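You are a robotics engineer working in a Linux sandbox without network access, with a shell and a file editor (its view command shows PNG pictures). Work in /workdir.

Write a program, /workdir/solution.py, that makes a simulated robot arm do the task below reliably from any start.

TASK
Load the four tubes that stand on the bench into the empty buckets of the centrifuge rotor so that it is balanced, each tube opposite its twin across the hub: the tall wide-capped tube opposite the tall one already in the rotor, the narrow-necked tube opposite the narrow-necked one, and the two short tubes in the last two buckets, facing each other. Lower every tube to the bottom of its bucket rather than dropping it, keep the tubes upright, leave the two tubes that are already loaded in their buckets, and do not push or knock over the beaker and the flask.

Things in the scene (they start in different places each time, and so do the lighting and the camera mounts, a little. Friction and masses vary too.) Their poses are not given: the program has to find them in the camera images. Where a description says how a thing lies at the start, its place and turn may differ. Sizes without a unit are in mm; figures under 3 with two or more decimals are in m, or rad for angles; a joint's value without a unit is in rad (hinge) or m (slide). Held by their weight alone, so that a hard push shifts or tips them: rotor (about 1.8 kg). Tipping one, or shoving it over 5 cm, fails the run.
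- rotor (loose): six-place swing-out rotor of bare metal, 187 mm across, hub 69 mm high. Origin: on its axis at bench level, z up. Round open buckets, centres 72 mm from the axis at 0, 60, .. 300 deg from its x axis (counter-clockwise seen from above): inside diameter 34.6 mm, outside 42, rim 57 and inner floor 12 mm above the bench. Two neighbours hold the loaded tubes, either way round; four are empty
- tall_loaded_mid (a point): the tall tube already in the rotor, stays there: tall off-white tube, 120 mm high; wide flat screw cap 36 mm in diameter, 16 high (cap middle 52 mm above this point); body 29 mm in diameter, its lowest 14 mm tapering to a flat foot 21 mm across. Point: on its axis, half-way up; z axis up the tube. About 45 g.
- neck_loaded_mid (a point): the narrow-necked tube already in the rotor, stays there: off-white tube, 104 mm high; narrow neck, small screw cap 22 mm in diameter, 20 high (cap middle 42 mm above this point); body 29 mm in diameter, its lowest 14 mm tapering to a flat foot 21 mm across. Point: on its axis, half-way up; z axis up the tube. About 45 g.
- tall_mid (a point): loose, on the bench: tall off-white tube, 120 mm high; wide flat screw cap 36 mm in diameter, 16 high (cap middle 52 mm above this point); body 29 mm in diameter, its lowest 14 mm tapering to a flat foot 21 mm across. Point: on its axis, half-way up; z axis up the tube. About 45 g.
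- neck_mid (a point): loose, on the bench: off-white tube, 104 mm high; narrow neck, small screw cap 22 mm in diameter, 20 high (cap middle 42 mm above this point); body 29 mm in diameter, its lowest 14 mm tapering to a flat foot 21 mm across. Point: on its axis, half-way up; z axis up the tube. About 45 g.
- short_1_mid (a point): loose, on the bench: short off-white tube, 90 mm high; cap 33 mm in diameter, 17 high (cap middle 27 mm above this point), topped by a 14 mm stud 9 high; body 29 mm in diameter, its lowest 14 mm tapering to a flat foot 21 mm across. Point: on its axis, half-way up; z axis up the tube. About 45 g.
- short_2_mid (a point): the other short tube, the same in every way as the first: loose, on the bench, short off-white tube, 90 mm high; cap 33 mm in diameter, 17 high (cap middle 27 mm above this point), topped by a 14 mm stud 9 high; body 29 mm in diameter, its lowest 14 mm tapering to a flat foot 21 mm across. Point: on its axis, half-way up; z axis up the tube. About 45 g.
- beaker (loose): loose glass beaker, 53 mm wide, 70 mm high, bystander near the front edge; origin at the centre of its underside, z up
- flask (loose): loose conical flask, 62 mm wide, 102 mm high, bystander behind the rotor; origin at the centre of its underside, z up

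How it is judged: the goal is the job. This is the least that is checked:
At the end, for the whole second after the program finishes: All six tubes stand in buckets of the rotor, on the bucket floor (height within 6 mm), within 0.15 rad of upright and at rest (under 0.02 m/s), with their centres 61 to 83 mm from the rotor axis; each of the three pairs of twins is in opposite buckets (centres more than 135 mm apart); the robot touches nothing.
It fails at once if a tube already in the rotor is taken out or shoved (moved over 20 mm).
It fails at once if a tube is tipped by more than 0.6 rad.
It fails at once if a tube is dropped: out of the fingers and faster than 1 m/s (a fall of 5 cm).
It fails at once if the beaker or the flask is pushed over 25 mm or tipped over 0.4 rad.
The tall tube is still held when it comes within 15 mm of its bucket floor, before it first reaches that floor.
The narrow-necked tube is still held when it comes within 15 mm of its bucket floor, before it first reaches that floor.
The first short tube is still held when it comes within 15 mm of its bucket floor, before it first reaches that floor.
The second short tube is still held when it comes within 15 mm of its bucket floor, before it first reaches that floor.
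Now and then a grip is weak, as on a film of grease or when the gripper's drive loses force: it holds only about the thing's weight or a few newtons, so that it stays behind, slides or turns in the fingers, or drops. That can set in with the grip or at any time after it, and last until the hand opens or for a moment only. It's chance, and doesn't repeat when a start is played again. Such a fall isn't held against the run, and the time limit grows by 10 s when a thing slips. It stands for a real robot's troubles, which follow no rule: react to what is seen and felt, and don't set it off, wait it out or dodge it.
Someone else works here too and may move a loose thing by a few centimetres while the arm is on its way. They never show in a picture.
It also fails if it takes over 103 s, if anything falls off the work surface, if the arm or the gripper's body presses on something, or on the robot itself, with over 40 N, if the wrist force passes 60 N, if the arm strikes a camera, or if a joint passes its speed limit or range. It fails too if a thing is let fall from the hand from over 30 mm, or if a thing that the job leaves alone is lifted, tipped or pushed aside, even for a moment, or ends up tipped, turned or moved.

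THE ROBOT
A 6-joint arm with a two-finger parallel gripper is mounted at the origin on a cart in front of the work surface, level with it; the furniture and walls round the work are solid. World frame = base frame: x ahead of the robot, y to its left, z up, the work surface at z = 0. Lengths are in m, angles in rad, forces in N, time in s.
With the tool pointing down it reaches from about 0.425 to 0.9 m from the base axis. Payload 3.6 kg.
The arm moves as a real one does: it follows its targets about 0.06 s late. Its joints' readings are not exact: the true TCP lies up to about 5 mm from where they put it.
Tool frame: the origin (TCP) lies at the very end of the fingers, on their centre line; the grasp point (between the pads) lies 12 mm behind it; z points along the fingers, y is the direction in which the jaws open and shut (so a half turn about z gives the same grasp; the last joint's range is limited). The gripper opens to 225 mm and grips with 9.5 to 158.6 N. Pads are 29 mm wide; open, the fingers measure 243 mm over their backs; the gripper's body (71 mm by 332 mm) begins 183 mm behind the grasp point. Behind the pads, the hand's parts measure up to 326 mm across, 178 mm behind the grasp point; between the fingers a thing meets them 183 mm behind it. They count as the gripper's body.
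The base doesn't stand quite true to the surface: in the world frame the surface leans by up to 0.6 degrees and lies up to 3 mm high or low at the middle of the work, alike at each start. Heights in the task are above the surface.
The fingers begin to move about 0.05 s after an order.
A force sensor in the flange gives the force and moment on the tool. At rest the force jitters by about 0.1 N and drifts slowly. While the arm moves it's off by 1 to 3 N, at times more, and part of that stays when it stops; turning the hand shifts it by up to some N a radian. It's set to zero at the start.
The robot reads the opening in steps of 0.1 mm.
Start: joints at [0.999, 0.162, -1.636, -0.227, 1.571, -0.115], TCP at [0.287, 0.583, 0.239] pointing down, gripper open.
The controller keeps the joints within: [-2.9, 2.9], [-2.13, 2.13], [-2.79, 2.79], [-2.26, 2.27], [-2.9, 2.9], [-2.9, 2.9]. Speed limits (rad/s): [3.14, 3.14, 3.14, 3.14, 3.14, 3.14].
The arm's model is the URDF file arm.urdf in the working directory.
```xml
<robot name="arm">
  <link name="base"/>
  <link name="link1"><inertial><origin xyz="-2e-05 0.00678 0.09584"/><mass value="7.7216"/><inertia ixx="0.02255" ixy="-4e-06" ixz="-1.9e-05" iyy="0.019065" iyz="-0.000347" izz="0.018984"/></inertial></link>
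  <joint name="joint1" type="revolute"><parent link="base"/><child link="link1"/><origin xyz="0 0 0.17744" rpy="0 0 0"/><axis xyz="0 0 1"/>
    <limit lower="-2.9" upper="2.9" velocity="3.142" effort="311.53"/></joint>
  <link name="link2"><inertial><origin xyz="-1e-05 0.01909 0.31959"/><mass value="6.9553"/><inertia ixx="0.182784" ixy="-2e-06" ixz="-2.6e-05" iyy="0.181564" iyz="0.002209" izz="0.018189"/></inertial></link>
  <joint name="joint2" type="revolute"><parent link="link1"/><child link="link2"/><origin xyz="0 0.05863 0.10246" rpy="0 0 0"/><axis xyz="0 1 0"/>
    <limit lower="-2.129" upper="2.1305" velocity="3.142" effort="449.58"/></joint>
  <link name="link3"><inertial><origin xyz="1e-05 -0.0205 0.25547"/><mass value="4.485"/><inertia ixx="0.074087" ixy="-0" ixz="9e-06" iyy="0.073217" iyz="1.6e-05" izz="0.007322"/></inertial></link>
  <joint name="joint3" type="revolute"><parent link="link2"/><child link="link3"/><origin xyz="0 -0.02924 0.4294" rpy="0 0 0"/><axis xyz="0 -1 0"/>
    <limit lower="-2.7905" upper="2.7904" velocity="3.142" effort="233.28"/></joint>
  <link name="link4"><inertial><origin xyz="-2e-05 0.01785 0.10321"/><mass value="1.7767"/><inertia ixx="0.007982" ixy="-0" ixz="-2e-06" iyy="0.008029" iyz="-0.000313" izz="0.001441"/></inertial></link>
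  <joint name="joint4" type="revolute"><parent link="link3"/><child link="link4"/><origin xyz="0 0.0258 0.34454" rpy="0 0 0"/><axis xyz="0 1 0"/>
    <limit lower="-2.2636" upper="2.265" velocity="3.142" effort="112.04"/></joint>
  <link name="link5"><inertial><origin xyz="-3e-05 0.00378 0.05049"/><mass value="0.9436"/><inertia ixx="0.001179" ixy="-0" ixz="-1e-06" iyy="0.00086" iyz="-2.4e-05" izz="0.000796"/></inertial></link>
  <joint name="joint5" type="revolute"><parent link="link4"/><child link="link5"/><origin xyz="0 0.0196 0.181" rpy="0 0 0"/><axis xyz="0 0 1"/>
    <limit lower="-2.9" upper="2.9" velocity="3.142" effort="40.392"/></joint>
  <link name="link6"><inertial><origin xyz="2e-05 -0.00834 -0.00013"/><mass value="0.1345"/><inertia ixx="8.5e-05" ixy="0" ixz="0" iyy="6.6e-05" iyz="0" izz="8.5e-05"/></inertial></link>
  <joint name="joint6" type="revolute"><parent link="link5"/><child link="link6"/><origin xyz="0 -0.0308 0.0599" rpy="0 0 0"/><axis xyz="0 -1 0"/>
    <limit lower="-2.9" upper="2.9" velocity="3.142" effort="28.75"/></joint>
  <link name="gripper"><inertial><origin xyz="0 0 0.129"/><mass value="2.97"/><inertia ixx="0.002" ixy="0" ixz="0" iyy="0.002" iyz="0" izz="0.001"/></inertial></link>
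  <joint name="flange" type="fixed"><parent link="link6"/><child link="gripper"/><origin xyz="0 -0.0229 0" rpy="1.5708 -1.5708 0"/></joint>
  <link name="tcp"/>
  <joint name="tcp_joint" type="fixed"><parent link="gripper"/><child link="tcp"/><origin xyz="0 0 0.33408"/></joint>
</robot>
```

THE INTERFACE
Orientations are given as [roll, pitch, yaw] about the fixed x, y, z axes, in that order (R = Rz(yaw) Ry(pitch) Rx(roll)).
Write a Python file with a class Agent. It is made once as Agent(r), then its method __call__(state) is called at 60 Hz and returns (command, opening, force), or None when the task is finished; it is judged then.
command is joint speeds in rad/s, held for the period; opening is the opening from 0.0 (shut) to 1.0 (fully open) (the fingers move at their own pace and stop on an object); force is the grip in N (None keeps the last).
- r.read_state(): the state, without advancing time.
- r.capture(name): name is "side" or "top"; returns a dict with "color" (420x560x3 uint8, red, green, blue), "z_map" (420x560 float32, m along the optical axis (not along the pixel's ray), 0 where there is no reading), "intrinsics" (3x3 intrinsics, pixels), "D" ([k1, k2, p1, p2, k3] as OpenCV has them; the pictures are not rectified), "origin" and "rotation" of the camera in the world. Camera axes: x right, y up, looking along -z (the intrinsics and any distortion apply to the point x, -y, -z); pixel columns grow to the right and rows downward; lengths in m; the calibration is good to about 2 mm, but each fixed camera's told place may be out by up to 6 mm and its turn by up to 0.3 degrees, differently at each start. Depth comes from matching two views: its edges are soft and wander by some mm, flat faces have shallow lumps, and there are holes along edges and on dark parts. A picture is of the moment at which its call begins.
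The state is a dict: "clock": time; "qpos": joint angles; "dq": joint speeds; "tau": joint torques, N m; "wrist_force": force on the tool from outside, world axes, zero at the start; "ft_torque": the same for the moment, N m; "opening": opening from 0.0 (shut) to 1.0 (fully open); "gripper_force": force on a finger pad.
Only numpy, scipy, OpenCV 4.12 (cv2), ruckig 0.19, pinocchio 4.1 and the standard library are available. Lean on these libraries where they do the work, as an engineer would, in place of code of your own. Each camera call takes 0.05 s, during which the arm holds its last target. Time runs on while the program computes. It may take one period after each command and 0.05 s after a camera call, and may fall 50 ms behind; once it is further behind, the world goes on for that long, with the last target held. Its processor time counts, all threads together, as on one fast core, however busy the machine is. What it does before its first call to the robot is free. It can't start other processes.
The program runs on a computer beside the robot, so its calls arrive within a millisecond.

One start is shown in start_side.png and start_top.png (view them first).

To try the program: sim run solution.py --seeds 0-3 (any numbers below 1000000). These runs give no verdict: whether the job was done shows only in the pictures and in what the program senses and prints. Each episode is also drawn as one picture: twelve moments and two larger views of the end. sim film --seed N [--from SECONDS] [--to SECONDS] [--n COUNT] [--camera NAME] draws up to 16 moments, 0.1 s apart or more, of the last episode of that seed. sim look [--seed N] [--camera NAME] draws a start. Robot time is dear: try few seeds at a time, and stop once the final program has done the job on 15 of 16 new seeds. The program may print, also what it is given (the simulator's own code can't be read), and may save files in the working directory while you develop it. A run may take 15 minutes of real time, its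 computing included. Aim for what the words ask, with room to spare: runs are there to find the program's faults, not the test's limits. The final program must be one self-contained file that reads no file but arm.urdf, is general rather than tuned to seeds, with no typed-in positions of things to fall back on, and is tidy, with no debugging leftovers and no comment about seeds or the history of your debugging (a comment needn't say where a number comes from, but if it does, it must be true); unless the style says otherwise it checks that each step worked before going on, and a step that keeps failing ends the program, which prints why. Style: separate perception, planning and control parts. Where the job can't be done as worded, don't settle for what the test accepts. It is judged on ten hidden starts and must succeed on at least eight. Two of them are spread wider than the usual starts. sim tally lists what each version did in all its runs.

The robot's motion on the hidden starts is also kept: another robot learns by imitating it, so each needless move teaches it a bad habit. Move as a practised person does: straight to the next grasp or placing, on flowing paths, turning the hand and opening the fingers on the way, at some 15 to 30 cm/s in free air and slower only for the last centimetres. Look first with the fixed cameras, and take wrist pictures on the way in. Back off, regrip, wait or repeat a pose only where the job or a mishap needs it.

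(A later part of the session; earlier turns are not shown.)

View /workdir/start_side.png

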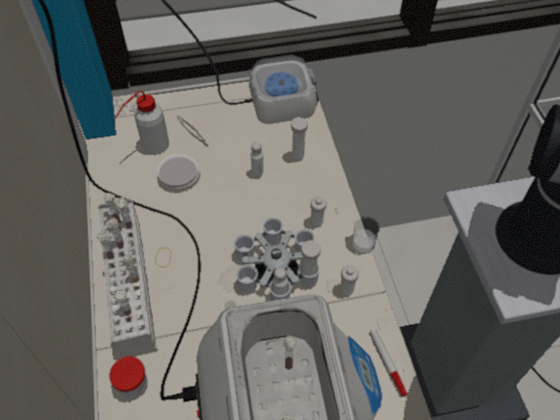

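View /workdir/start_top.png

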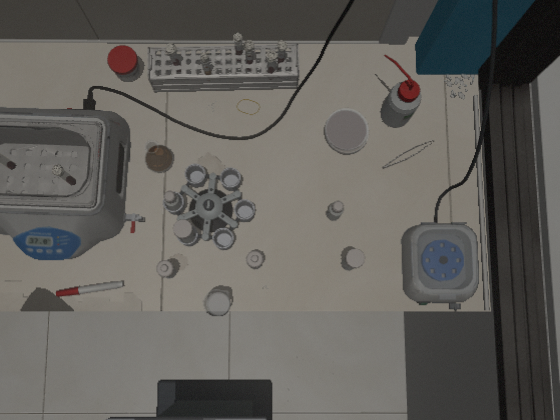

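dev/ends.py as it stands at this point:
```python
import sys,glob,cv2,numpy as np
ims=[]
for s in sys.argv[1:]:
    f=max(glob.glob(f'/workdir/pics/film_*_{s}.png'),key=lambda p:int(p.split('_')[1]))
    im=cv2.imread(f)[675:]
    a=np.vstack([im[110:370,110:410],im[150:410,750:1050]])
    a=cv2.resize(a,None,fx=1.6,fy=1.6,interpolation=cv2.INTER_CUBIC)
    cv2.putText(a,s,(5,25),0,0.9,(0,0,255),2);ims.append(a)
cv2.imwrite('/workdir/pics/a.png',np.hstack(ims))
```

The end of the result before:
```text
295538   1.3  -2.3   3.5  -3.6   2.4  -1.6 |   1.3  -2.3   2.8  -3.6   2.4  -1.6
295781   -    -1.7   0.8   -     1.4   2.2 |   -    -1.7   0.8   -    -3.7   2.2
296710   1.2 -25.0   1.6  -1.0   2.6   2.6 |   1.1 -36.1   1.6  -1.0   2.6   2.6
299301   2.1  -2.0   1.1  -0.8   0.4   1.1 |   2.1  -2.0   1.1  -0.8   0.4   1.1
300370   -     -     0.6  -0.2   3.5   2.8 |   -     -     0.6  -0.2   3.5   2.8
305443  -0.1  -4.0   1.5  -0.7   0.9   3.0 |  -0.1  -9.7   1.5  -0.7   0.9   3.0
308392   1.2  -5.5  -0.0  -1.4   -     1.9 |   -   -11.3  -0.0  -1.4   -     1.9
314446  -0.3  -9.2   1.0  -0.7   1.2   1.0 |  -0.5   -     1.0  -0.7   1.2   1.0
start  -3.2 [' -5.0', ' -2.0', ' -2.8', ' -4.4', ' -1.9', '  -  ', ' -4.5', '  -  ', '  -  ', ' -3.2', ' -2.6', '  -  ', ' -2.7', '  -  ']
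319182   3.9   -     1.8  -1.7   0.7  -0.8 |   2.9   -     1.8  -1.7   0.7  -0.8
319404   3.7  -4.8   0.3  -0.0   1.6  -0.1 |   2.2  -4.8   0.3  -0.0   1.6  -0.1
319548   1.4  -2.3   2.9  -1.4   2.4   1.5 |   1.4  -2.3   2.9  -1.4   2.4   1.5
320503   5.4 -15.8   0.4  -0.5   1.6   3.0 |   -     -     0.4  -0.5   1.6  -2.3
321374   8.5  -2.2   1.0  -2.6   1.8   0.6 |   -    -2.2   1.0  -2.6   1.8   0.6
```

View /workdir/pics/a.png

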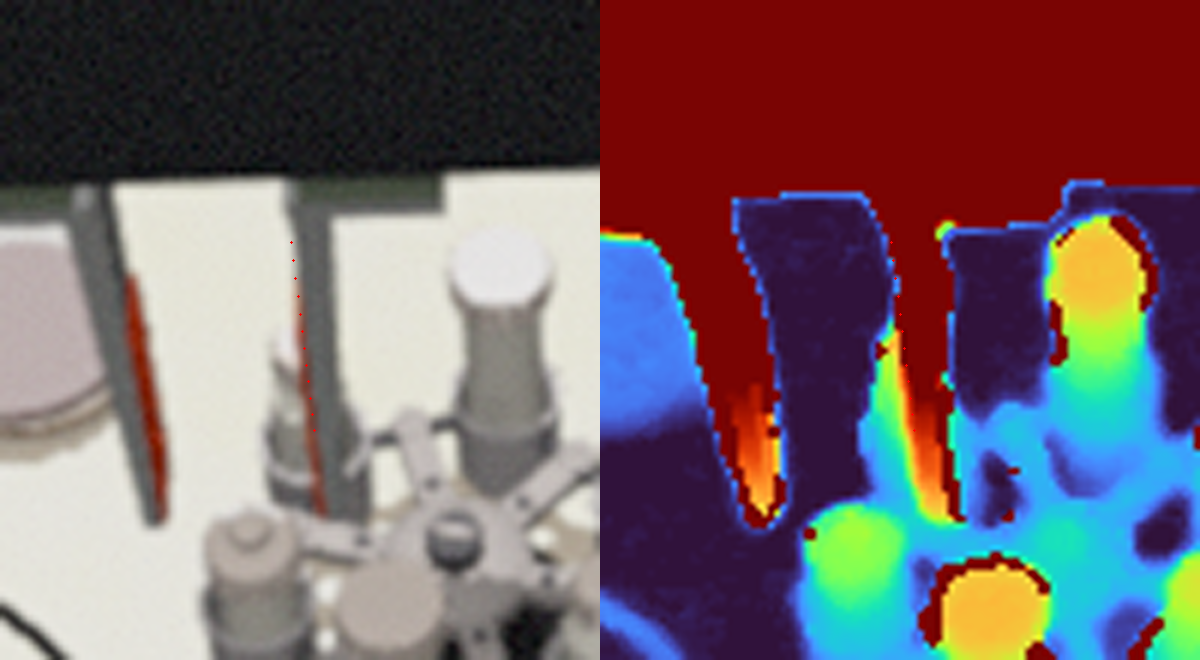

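```bash
cd /workdir && md5sum solution.py && sim run solution.py --seeds 300-303 && python3 dev/ends.py 300 301 302 303
```

View /workdir/pics/a.png

```text
b8dc7dc964ca9b2de2d127e9be843922  solution.py
seed 300: ran (26.41 s, 0.29 s of it while the program computed)
  peaks (forces smoothed over 0.04 s; joint_speed as a share of its limit): {'wrist_N': 6.09, 'joint_speed': 0.29}; upsets: ['tall was moved 15 mm at 7.8 s']
  printed:
    The rotor is loaded and balanced.
seed 301: ran (26.02 s, 0.24 s of it while the program computed)
  peaks (forces smoothed over 0.04 s; joint_speed as a share of its limit): {'wrist_N': 7.23, 'joint_speed': 0.31}; upsets: ['tall was moved 23 mm at 2.3 s']
  printed:
    The rotor is loaded and balanced.
seed 302: ran (25.25 s, 0.23 s of it while the program computed)
  peaks (forces smoothed over 0.04 s; joint_speed as a share of its limit): {'wrist_N': 7.08, 'joint_speed': 0.3}; upsets: ['tall was moved 35 mm at 2.5 s']
  printed:
    The rotor is loaded and balanced.
seed 303: ran (26.75 s, 0.28 s of it while the program computed)
  peaks (forces smoothed over 0.04 s; joint_speed as a share of its limit): {'wrist_N': 10.35, 'joint_speed': 0.3}
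  printed:
    The rotor is loaded and balanced.
seed 300 drawn, picture: /workdir/pics/film_61_300.png
seed 301 drawn, picture: /workdir/pics/film_61_301.png
seed 302 drawn, picture: /workdir/pics/film_61_302.png
seed 303 drawn, picture: /workdir/pics/film_61_303.png
4 run
```

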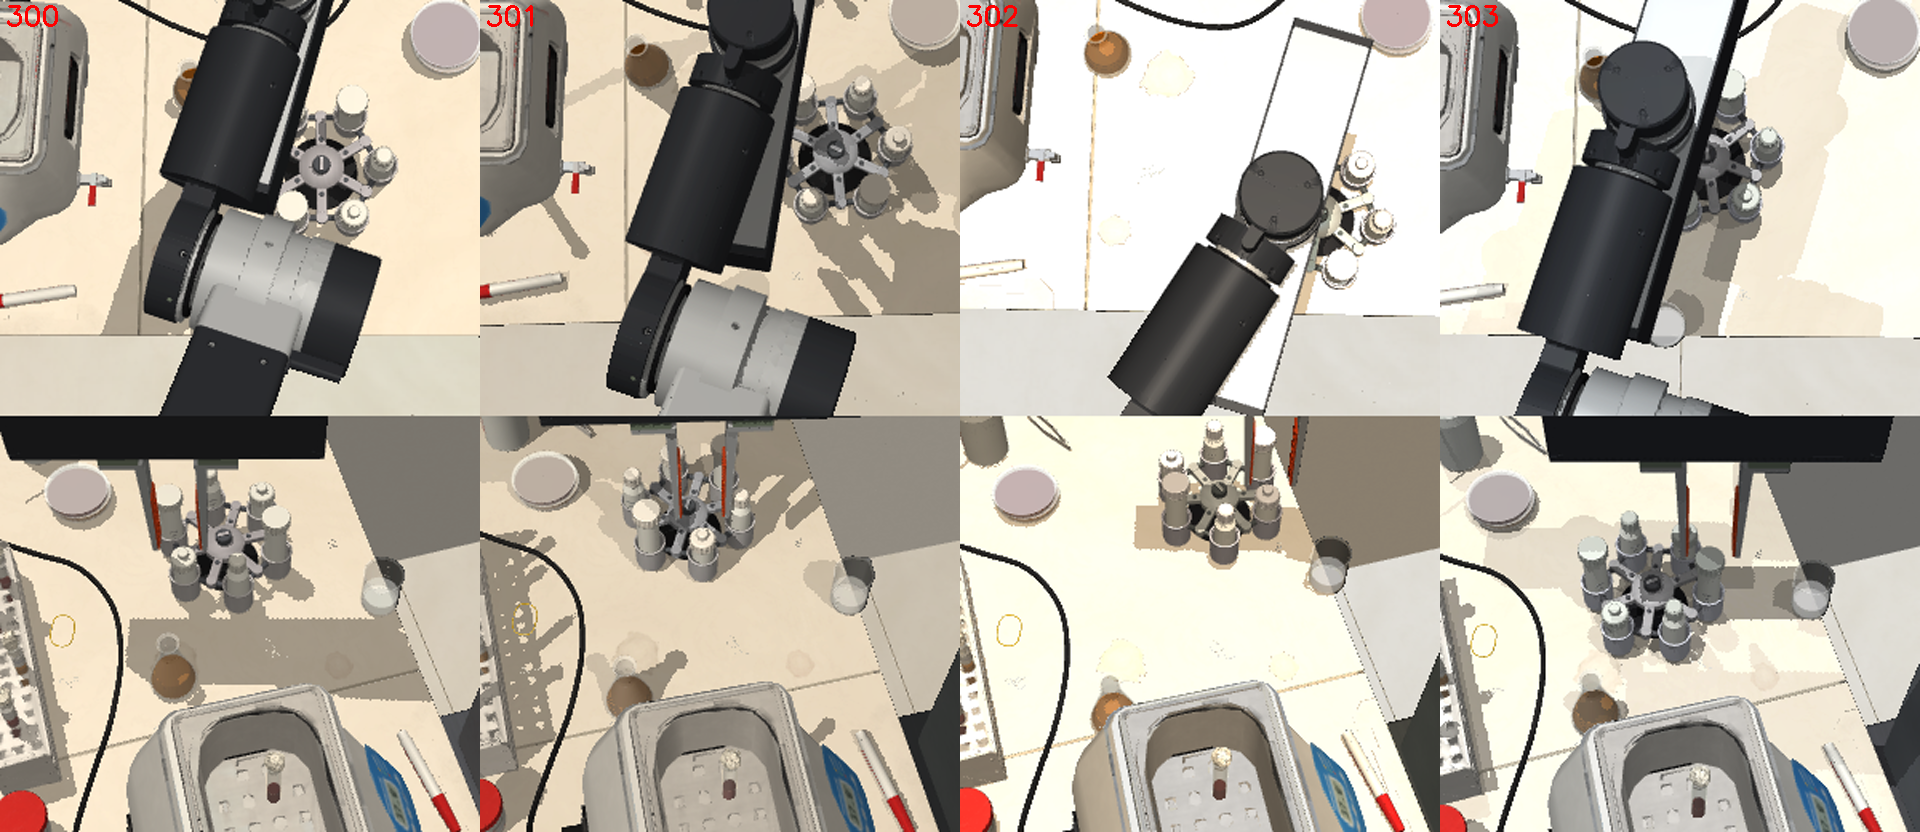

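```bash
cd /workdir && sim run solution.py --seeds 304-307 && python3 dev/ends.py 304 305 306 307
```

View /workdir/pics/a.png

```text
seed 304: ran (25.67 s, 0.31 s of it while the program computed)
  peaks (forces smoothed over 0.04 s; joint_speed as a share of its limit): {'wrist_N': 7.31, 'joint_speed': 0.32}
  printed:
    The rotor is loaded and balanced.
seed 305: ran (31.18 s, 0.3 s of it while the program computed)
  peaks (forces smoothed over 0.04 s; joint_speed as a share of its limit): {'wrist_N': 7.79, 'joint_speed': 0.3}; upsets: ['tall was moved 32 mm at 2.1 s']
  printed:
    The tall tube: the grip gave as it was lifted.
    The rotor is loaded and balanced.
seed 306: ran (26.88 s, 0.32 s of it while the program computed)
  peaks (forces smoothed over 0.04 s; joint_speed as a share of its limit): {'wrist_N': 6.71, 'joint_speed': 0.33}; upsets: ['tall was moved 31 mm at 5.8 s']
  printed:
    The rotor is loaded and balanced.
seed 307: ran (25.17 s, 0.26 s of it while the program computed)
  peaks (forces smoothed over 0.04 s; joint_speed as a share of its limit): {'wrist_N': 8.29, 'joint_speed': 0.31}
  printed:
    The rotor is loaded and balanced.
seed 304 drawn, picture: /workdir/pics/film_65_304.png
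seed 305 drawn, picture: /workdir/pics/film_65_305.png
seed 306 drawn, picture: /workdir/pics/film_65_306.png
seed 307 drawn, picture: /workdir/pics/film_65_307.png
4 run
```

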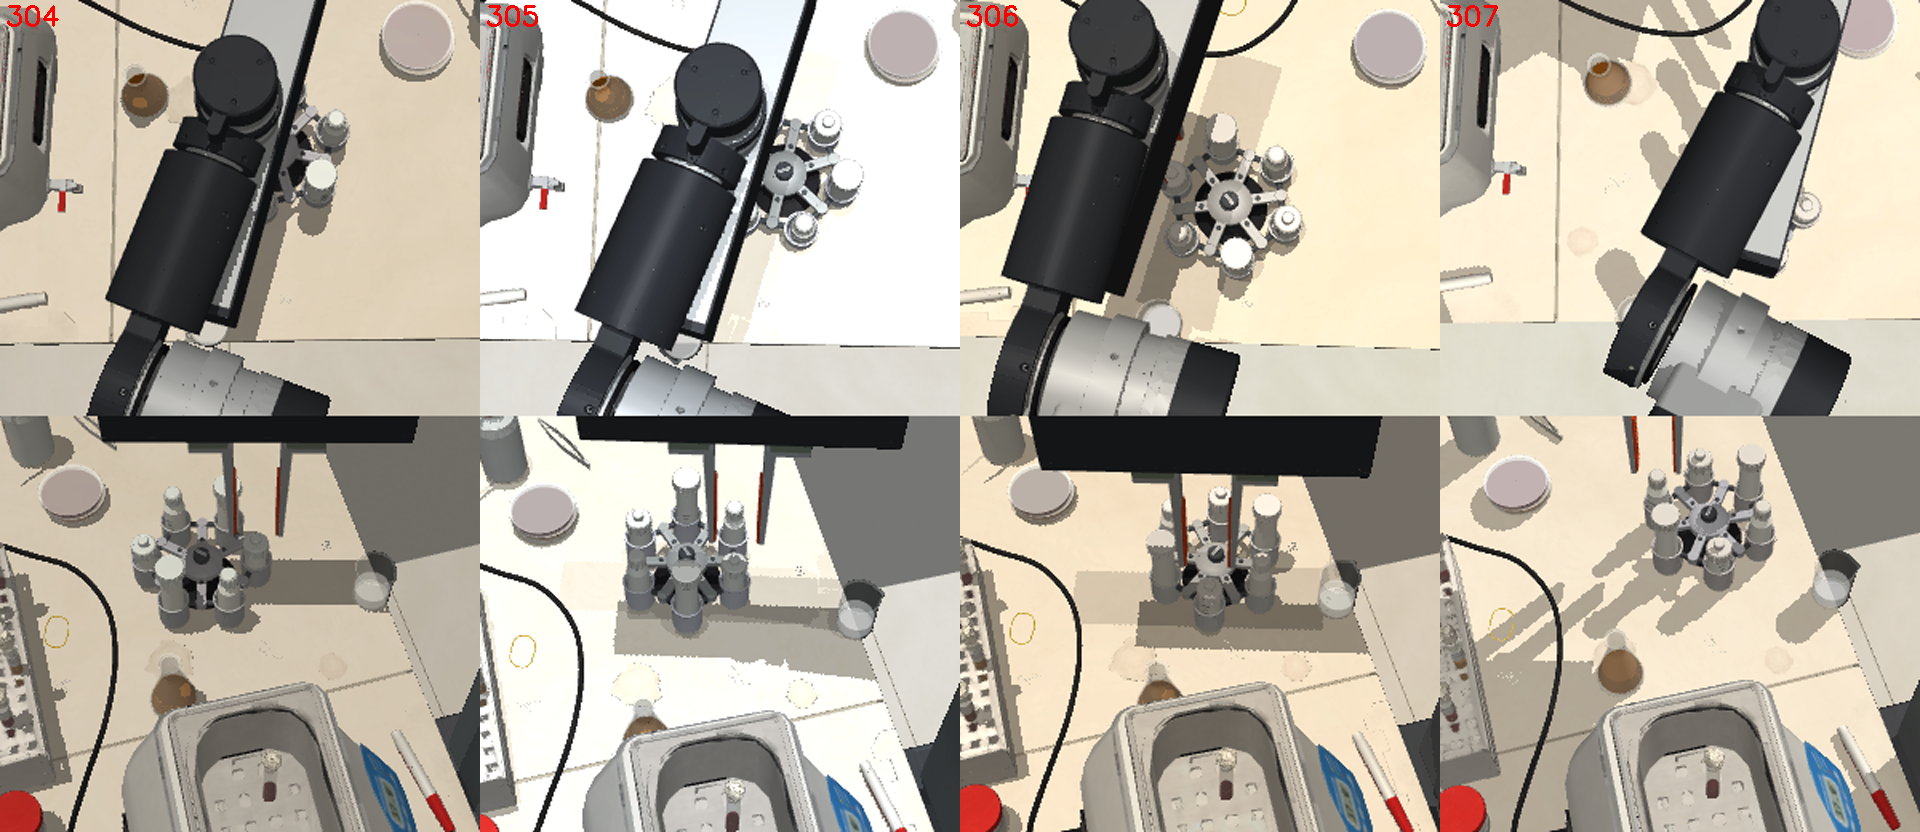

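```bash
cd /workdir && sim run solution.py --seeds 308-311 && python3 dev/ends.py 308 309 310 311
```

View /workdir/pics/a.png

```text
seed 308: ran (26.32 s, 0.29 s of it while the program computed)
  peaks (forces smoothed over 0.04 s; joint_speed as a share of its limit): {'wrist_N': 7.98, 'joint_speed': 0.28}; upsets: ['tall was moved 21 mm at 2.3 s']
  printed:
    The rotor is loaded and balanced.
seed 309: ran (24.88 s, 0.27 s of it while the program computed)
  peaks (forces smoothed over 0.04 s; joint_speed as a share of its limit): {'wrist_N': 7.91, 'joint_speed': 0.28}
  printed:
    The rotor is loaded and balanced.
seed 310: ran (25.78 s, 0.32 s of it while the program computed)
  peaks (forces smoothed over 0.04 s; joint_speed as a share of its limit): {'wrist_N': 7.37, 'joint_speed': 0.3}
  printed:
    The rotor is loaded and balanced.
seed 311: ran (26.5 s, 0.3 s of it while the program computed)
  peaks (forces smoothed over 0.04 s; joint_speed as a share of its limit): {'wrist_N': 6.63, 'joint_speed': 0.33}
  printed:
    The rotor is loaded and balanced.
seed 308 drawn, picture: /workdir/pics/film_69_308.png
seed 309 drawn, picture: /workdir/pics/film_69_309.png
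seed 310 drawn, picture: /workdir/pics/film_69_310.png
seed 311 drawn, picture: /workdir/pics/film_69_311.png
4 run
```

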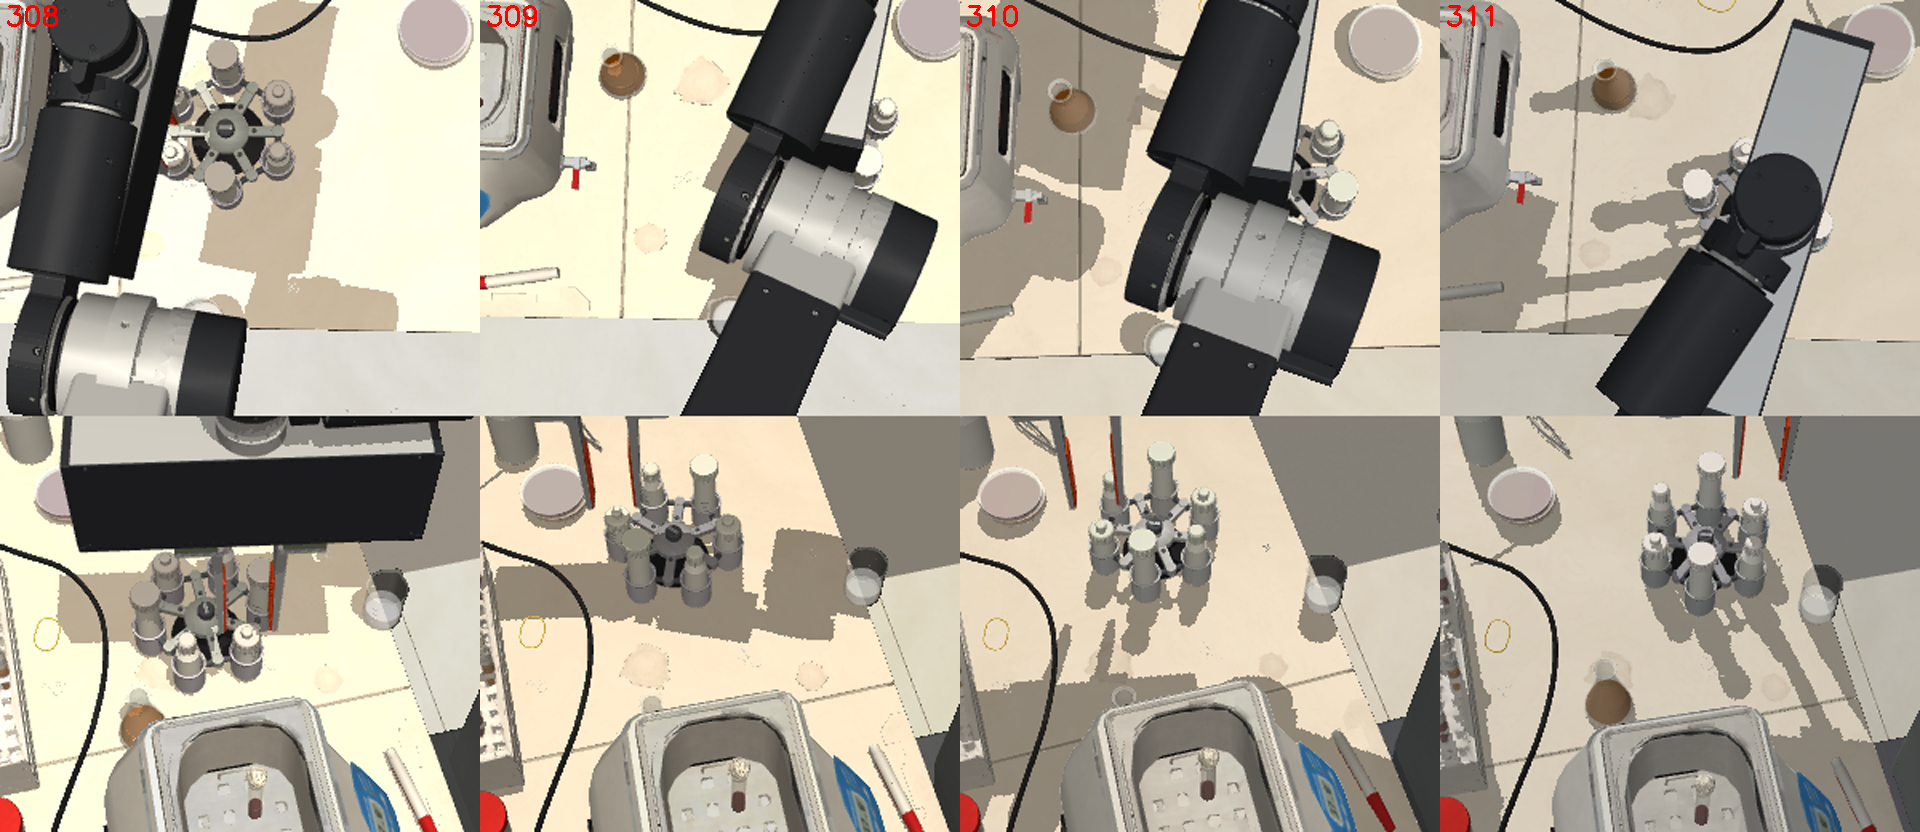

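```bash
cd /workdir && sim run solution.py --seeds 312-315 && python3 dev/ends.py 312 313 314 315; sim tally; md5sum solution.py; grep -n -i -E "seed|debug|open\(|pickle|print\(" solution.py
```

View /workdir/pics/a.png

```text
seed 312: ran (31.28 s, 0.27 s of it while the program computed)
  peaks (forces smoothed over 0.04 s; joint_speed as a share of its limit): {'wrist_N': 8.58, 'joint_speed': 0.29}; upsets: ['tall was moved 31 mm at 2.4 s']
  printed:
    The tall tube: it is no longer in its place.
    The rotor is loaded and balanced.
seed 313: ran (26.28 s, 0.3 s of it while the program computed)
  peaks (forces smoothed over 0.04 s; joint_speed as a share of its limit): {'wrist_N': 7.13, 'joint_speed': 0.3}; upsets: ['tall was moved 16 mm at 4.1 s']
  printed:
    The rotor is loaded and balanced.
seed 314: ran (27.29 s, 0.29 s of it while the program computed)
  peaks (forces smoothed over 0.04 s; joint_speed as a share of its limit): {'wrist_N': 6.26, 'joint_speed': 0.3}; upsets: ['tall was moved 18 mm at 8.5 s']
  printed:
    The rotor is loaded and balanced.
seed 315: ran (28.3 s, 0.3 s of it while the program computed)
  peaks (forces smoothed over 0.04 s; joint_speed as a share of its limit): {'wrist_N': 7.12, 'joint_speed': 0.33}
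  printed:
    The rotor is loaded and balanced.
seed 312 drawn, picture: /workdir/pics/film_73_312.png
seed 313 drawn, picture: /workdir/pics/film_73_313.png
seed 314 drawn, picture: /workdir/pics/film_73_314.png
seed 315 drawn, picture: /workdir/pics/film_73_315.png
4 run
versions 1-8: 20 runs
version 9, dev/exp.py: 1 runs, on seeds 0; peak wrist force 16 N, highest fall 0 mm, largest shift of a thing to be left alone 0 mm
version 10, dev/exp.py: 2 runs, on seeds 5-6; peak wrist force 9 N, highest fall 66 mm, largest shift of a thing to be left alone 6 mm
version 11, dev/exp.py: 2 runs, on seeds 5-6; peak wrist force 14 N, highest fall 66 mm, largest shift of a thing to be left alone 227 mm
version 12, dev/logged.py: 6 runs, on seeds 10-15; peak wrist force 62 N, highest fall 0 mm, largest shift of a thing to be left alone 0 mm
version 13, dev/logged.py: 1 runs, on seeds 13; peak wrist force 61 N, highest fall 0 mm, largest shift of a thing to be left alone 0 mm
version 14, dev/logged.py: 1 runs, on seeds 13; peak wrist force 7 N, highest fall 0 mm, largest shift of a thing to be left alone 0 mm
version 15, dev/exp.py: 1 runs, on seeds 5; peak wrist force 32 N, highest fall 55 mm, largest shift of a thing to be left alone 1 mm
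version 16, solution.py: 16 runs, on seeds 100-115; peak wrist force 24 N, highest fall 0 mm, largest shift of a thing to be left alone 0 mm
version 17, dev/exp.py: 1 runs, on seeds 112; peak wrist force 24 N, highest fall 0 mm, largest shift of a thing to be left alone 0 mm
version 18, solution.py: 5 runs, on seeds 112,200-203; peak wrist force 8 N, highest fall 0 mm, largest shift of a thing to be left alone 1 mm
version 19, dev/logged.py: 1 runs, on seeds 200; peak wrist force 8 N, highest fall 0 mm, largest shift of a thing to be left alone 0 mm
version 20, solution.py as it stands: 16 runs, on seeds 300-315; peak wrist force 10 N, highest fall 0 mm, largest shift of a thing to be left alone 0 mm
b8dc7dc964ca9b2de2d127e9be843922  solution.py
1204:            print(f"Stopped: {failure}.")
1233:                print(f"The {tube.kind.name} tube: {mishap}.")
1486:        print("The rotor is loaded and balanced.")
```

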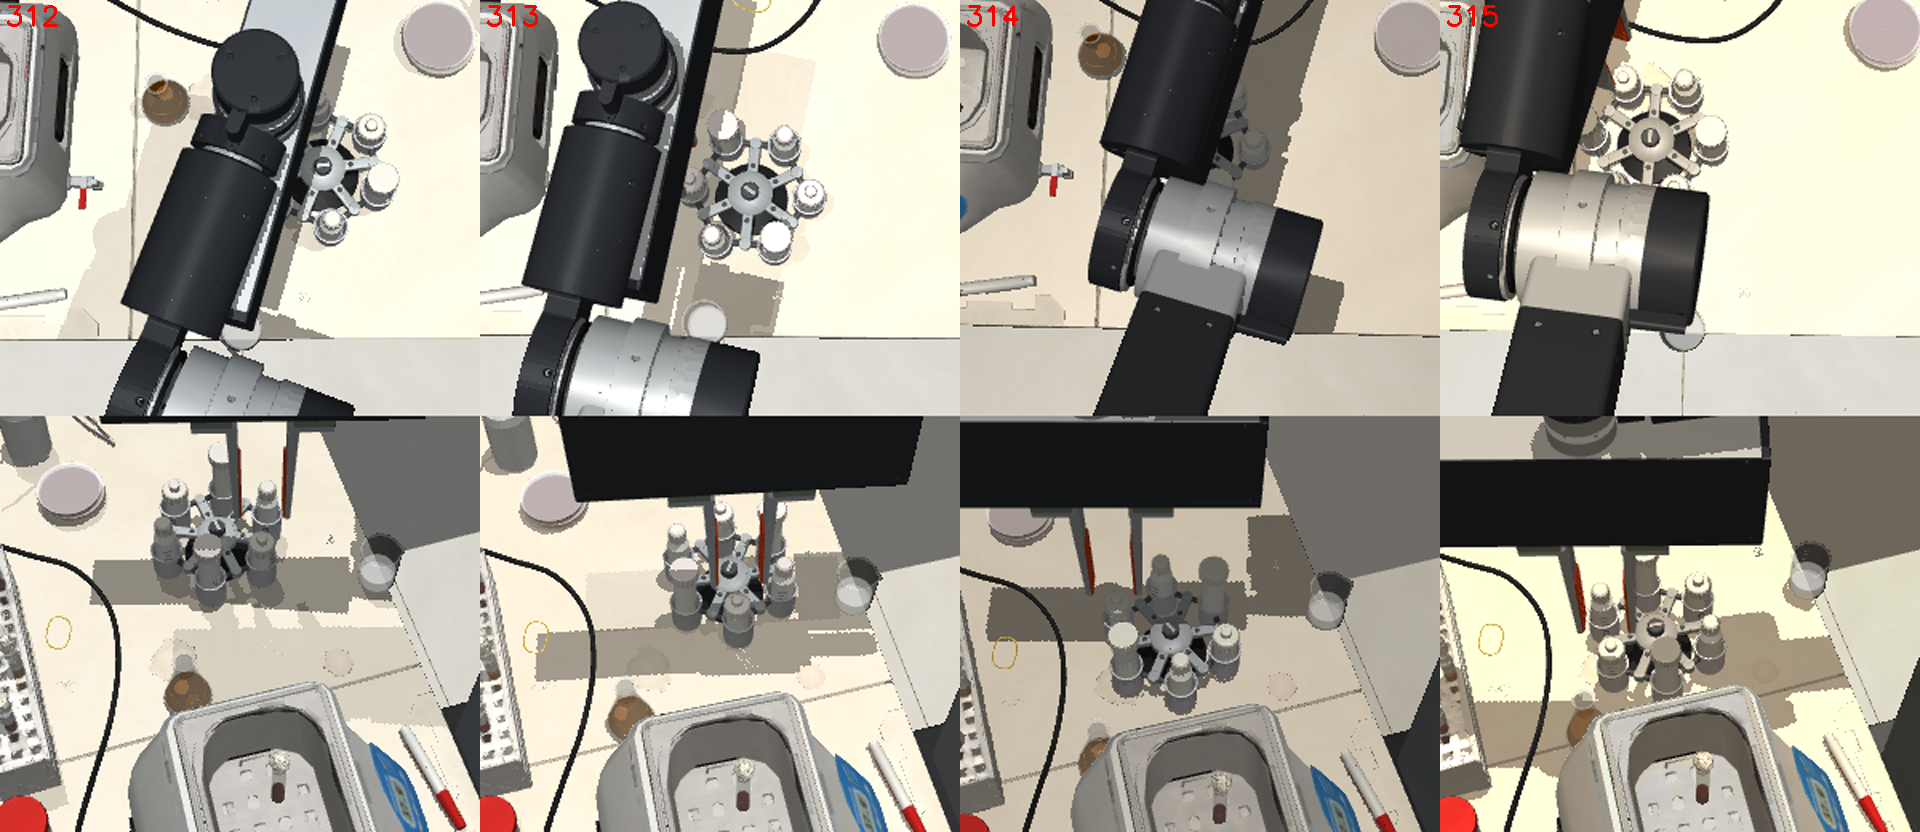

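```bash
cd /workdir && sim film --seed 312 --from 2.0 --to 11 --n 16 --camera side
```

```text
picture: /workdir/pics/part_3_312.png
```

View /workdir/pics/part_3_312.png

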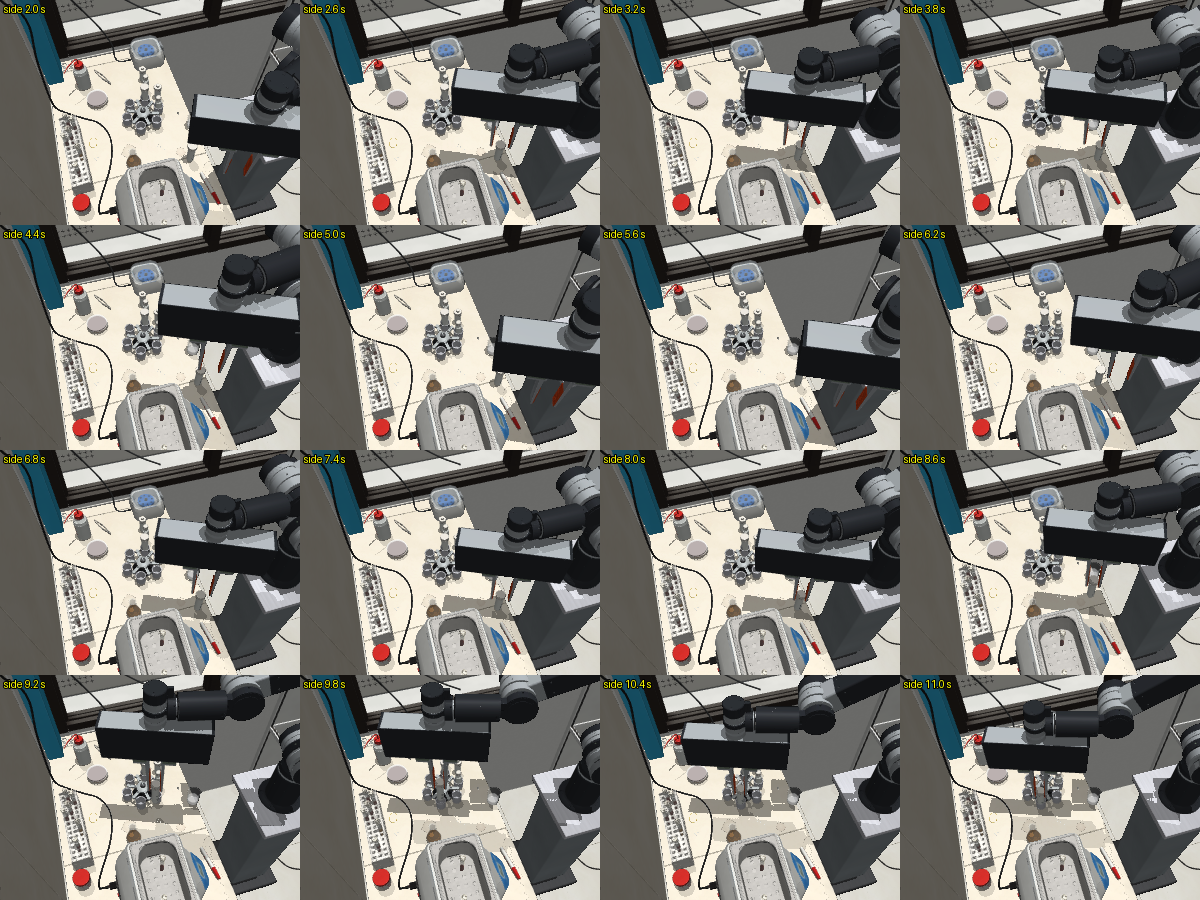

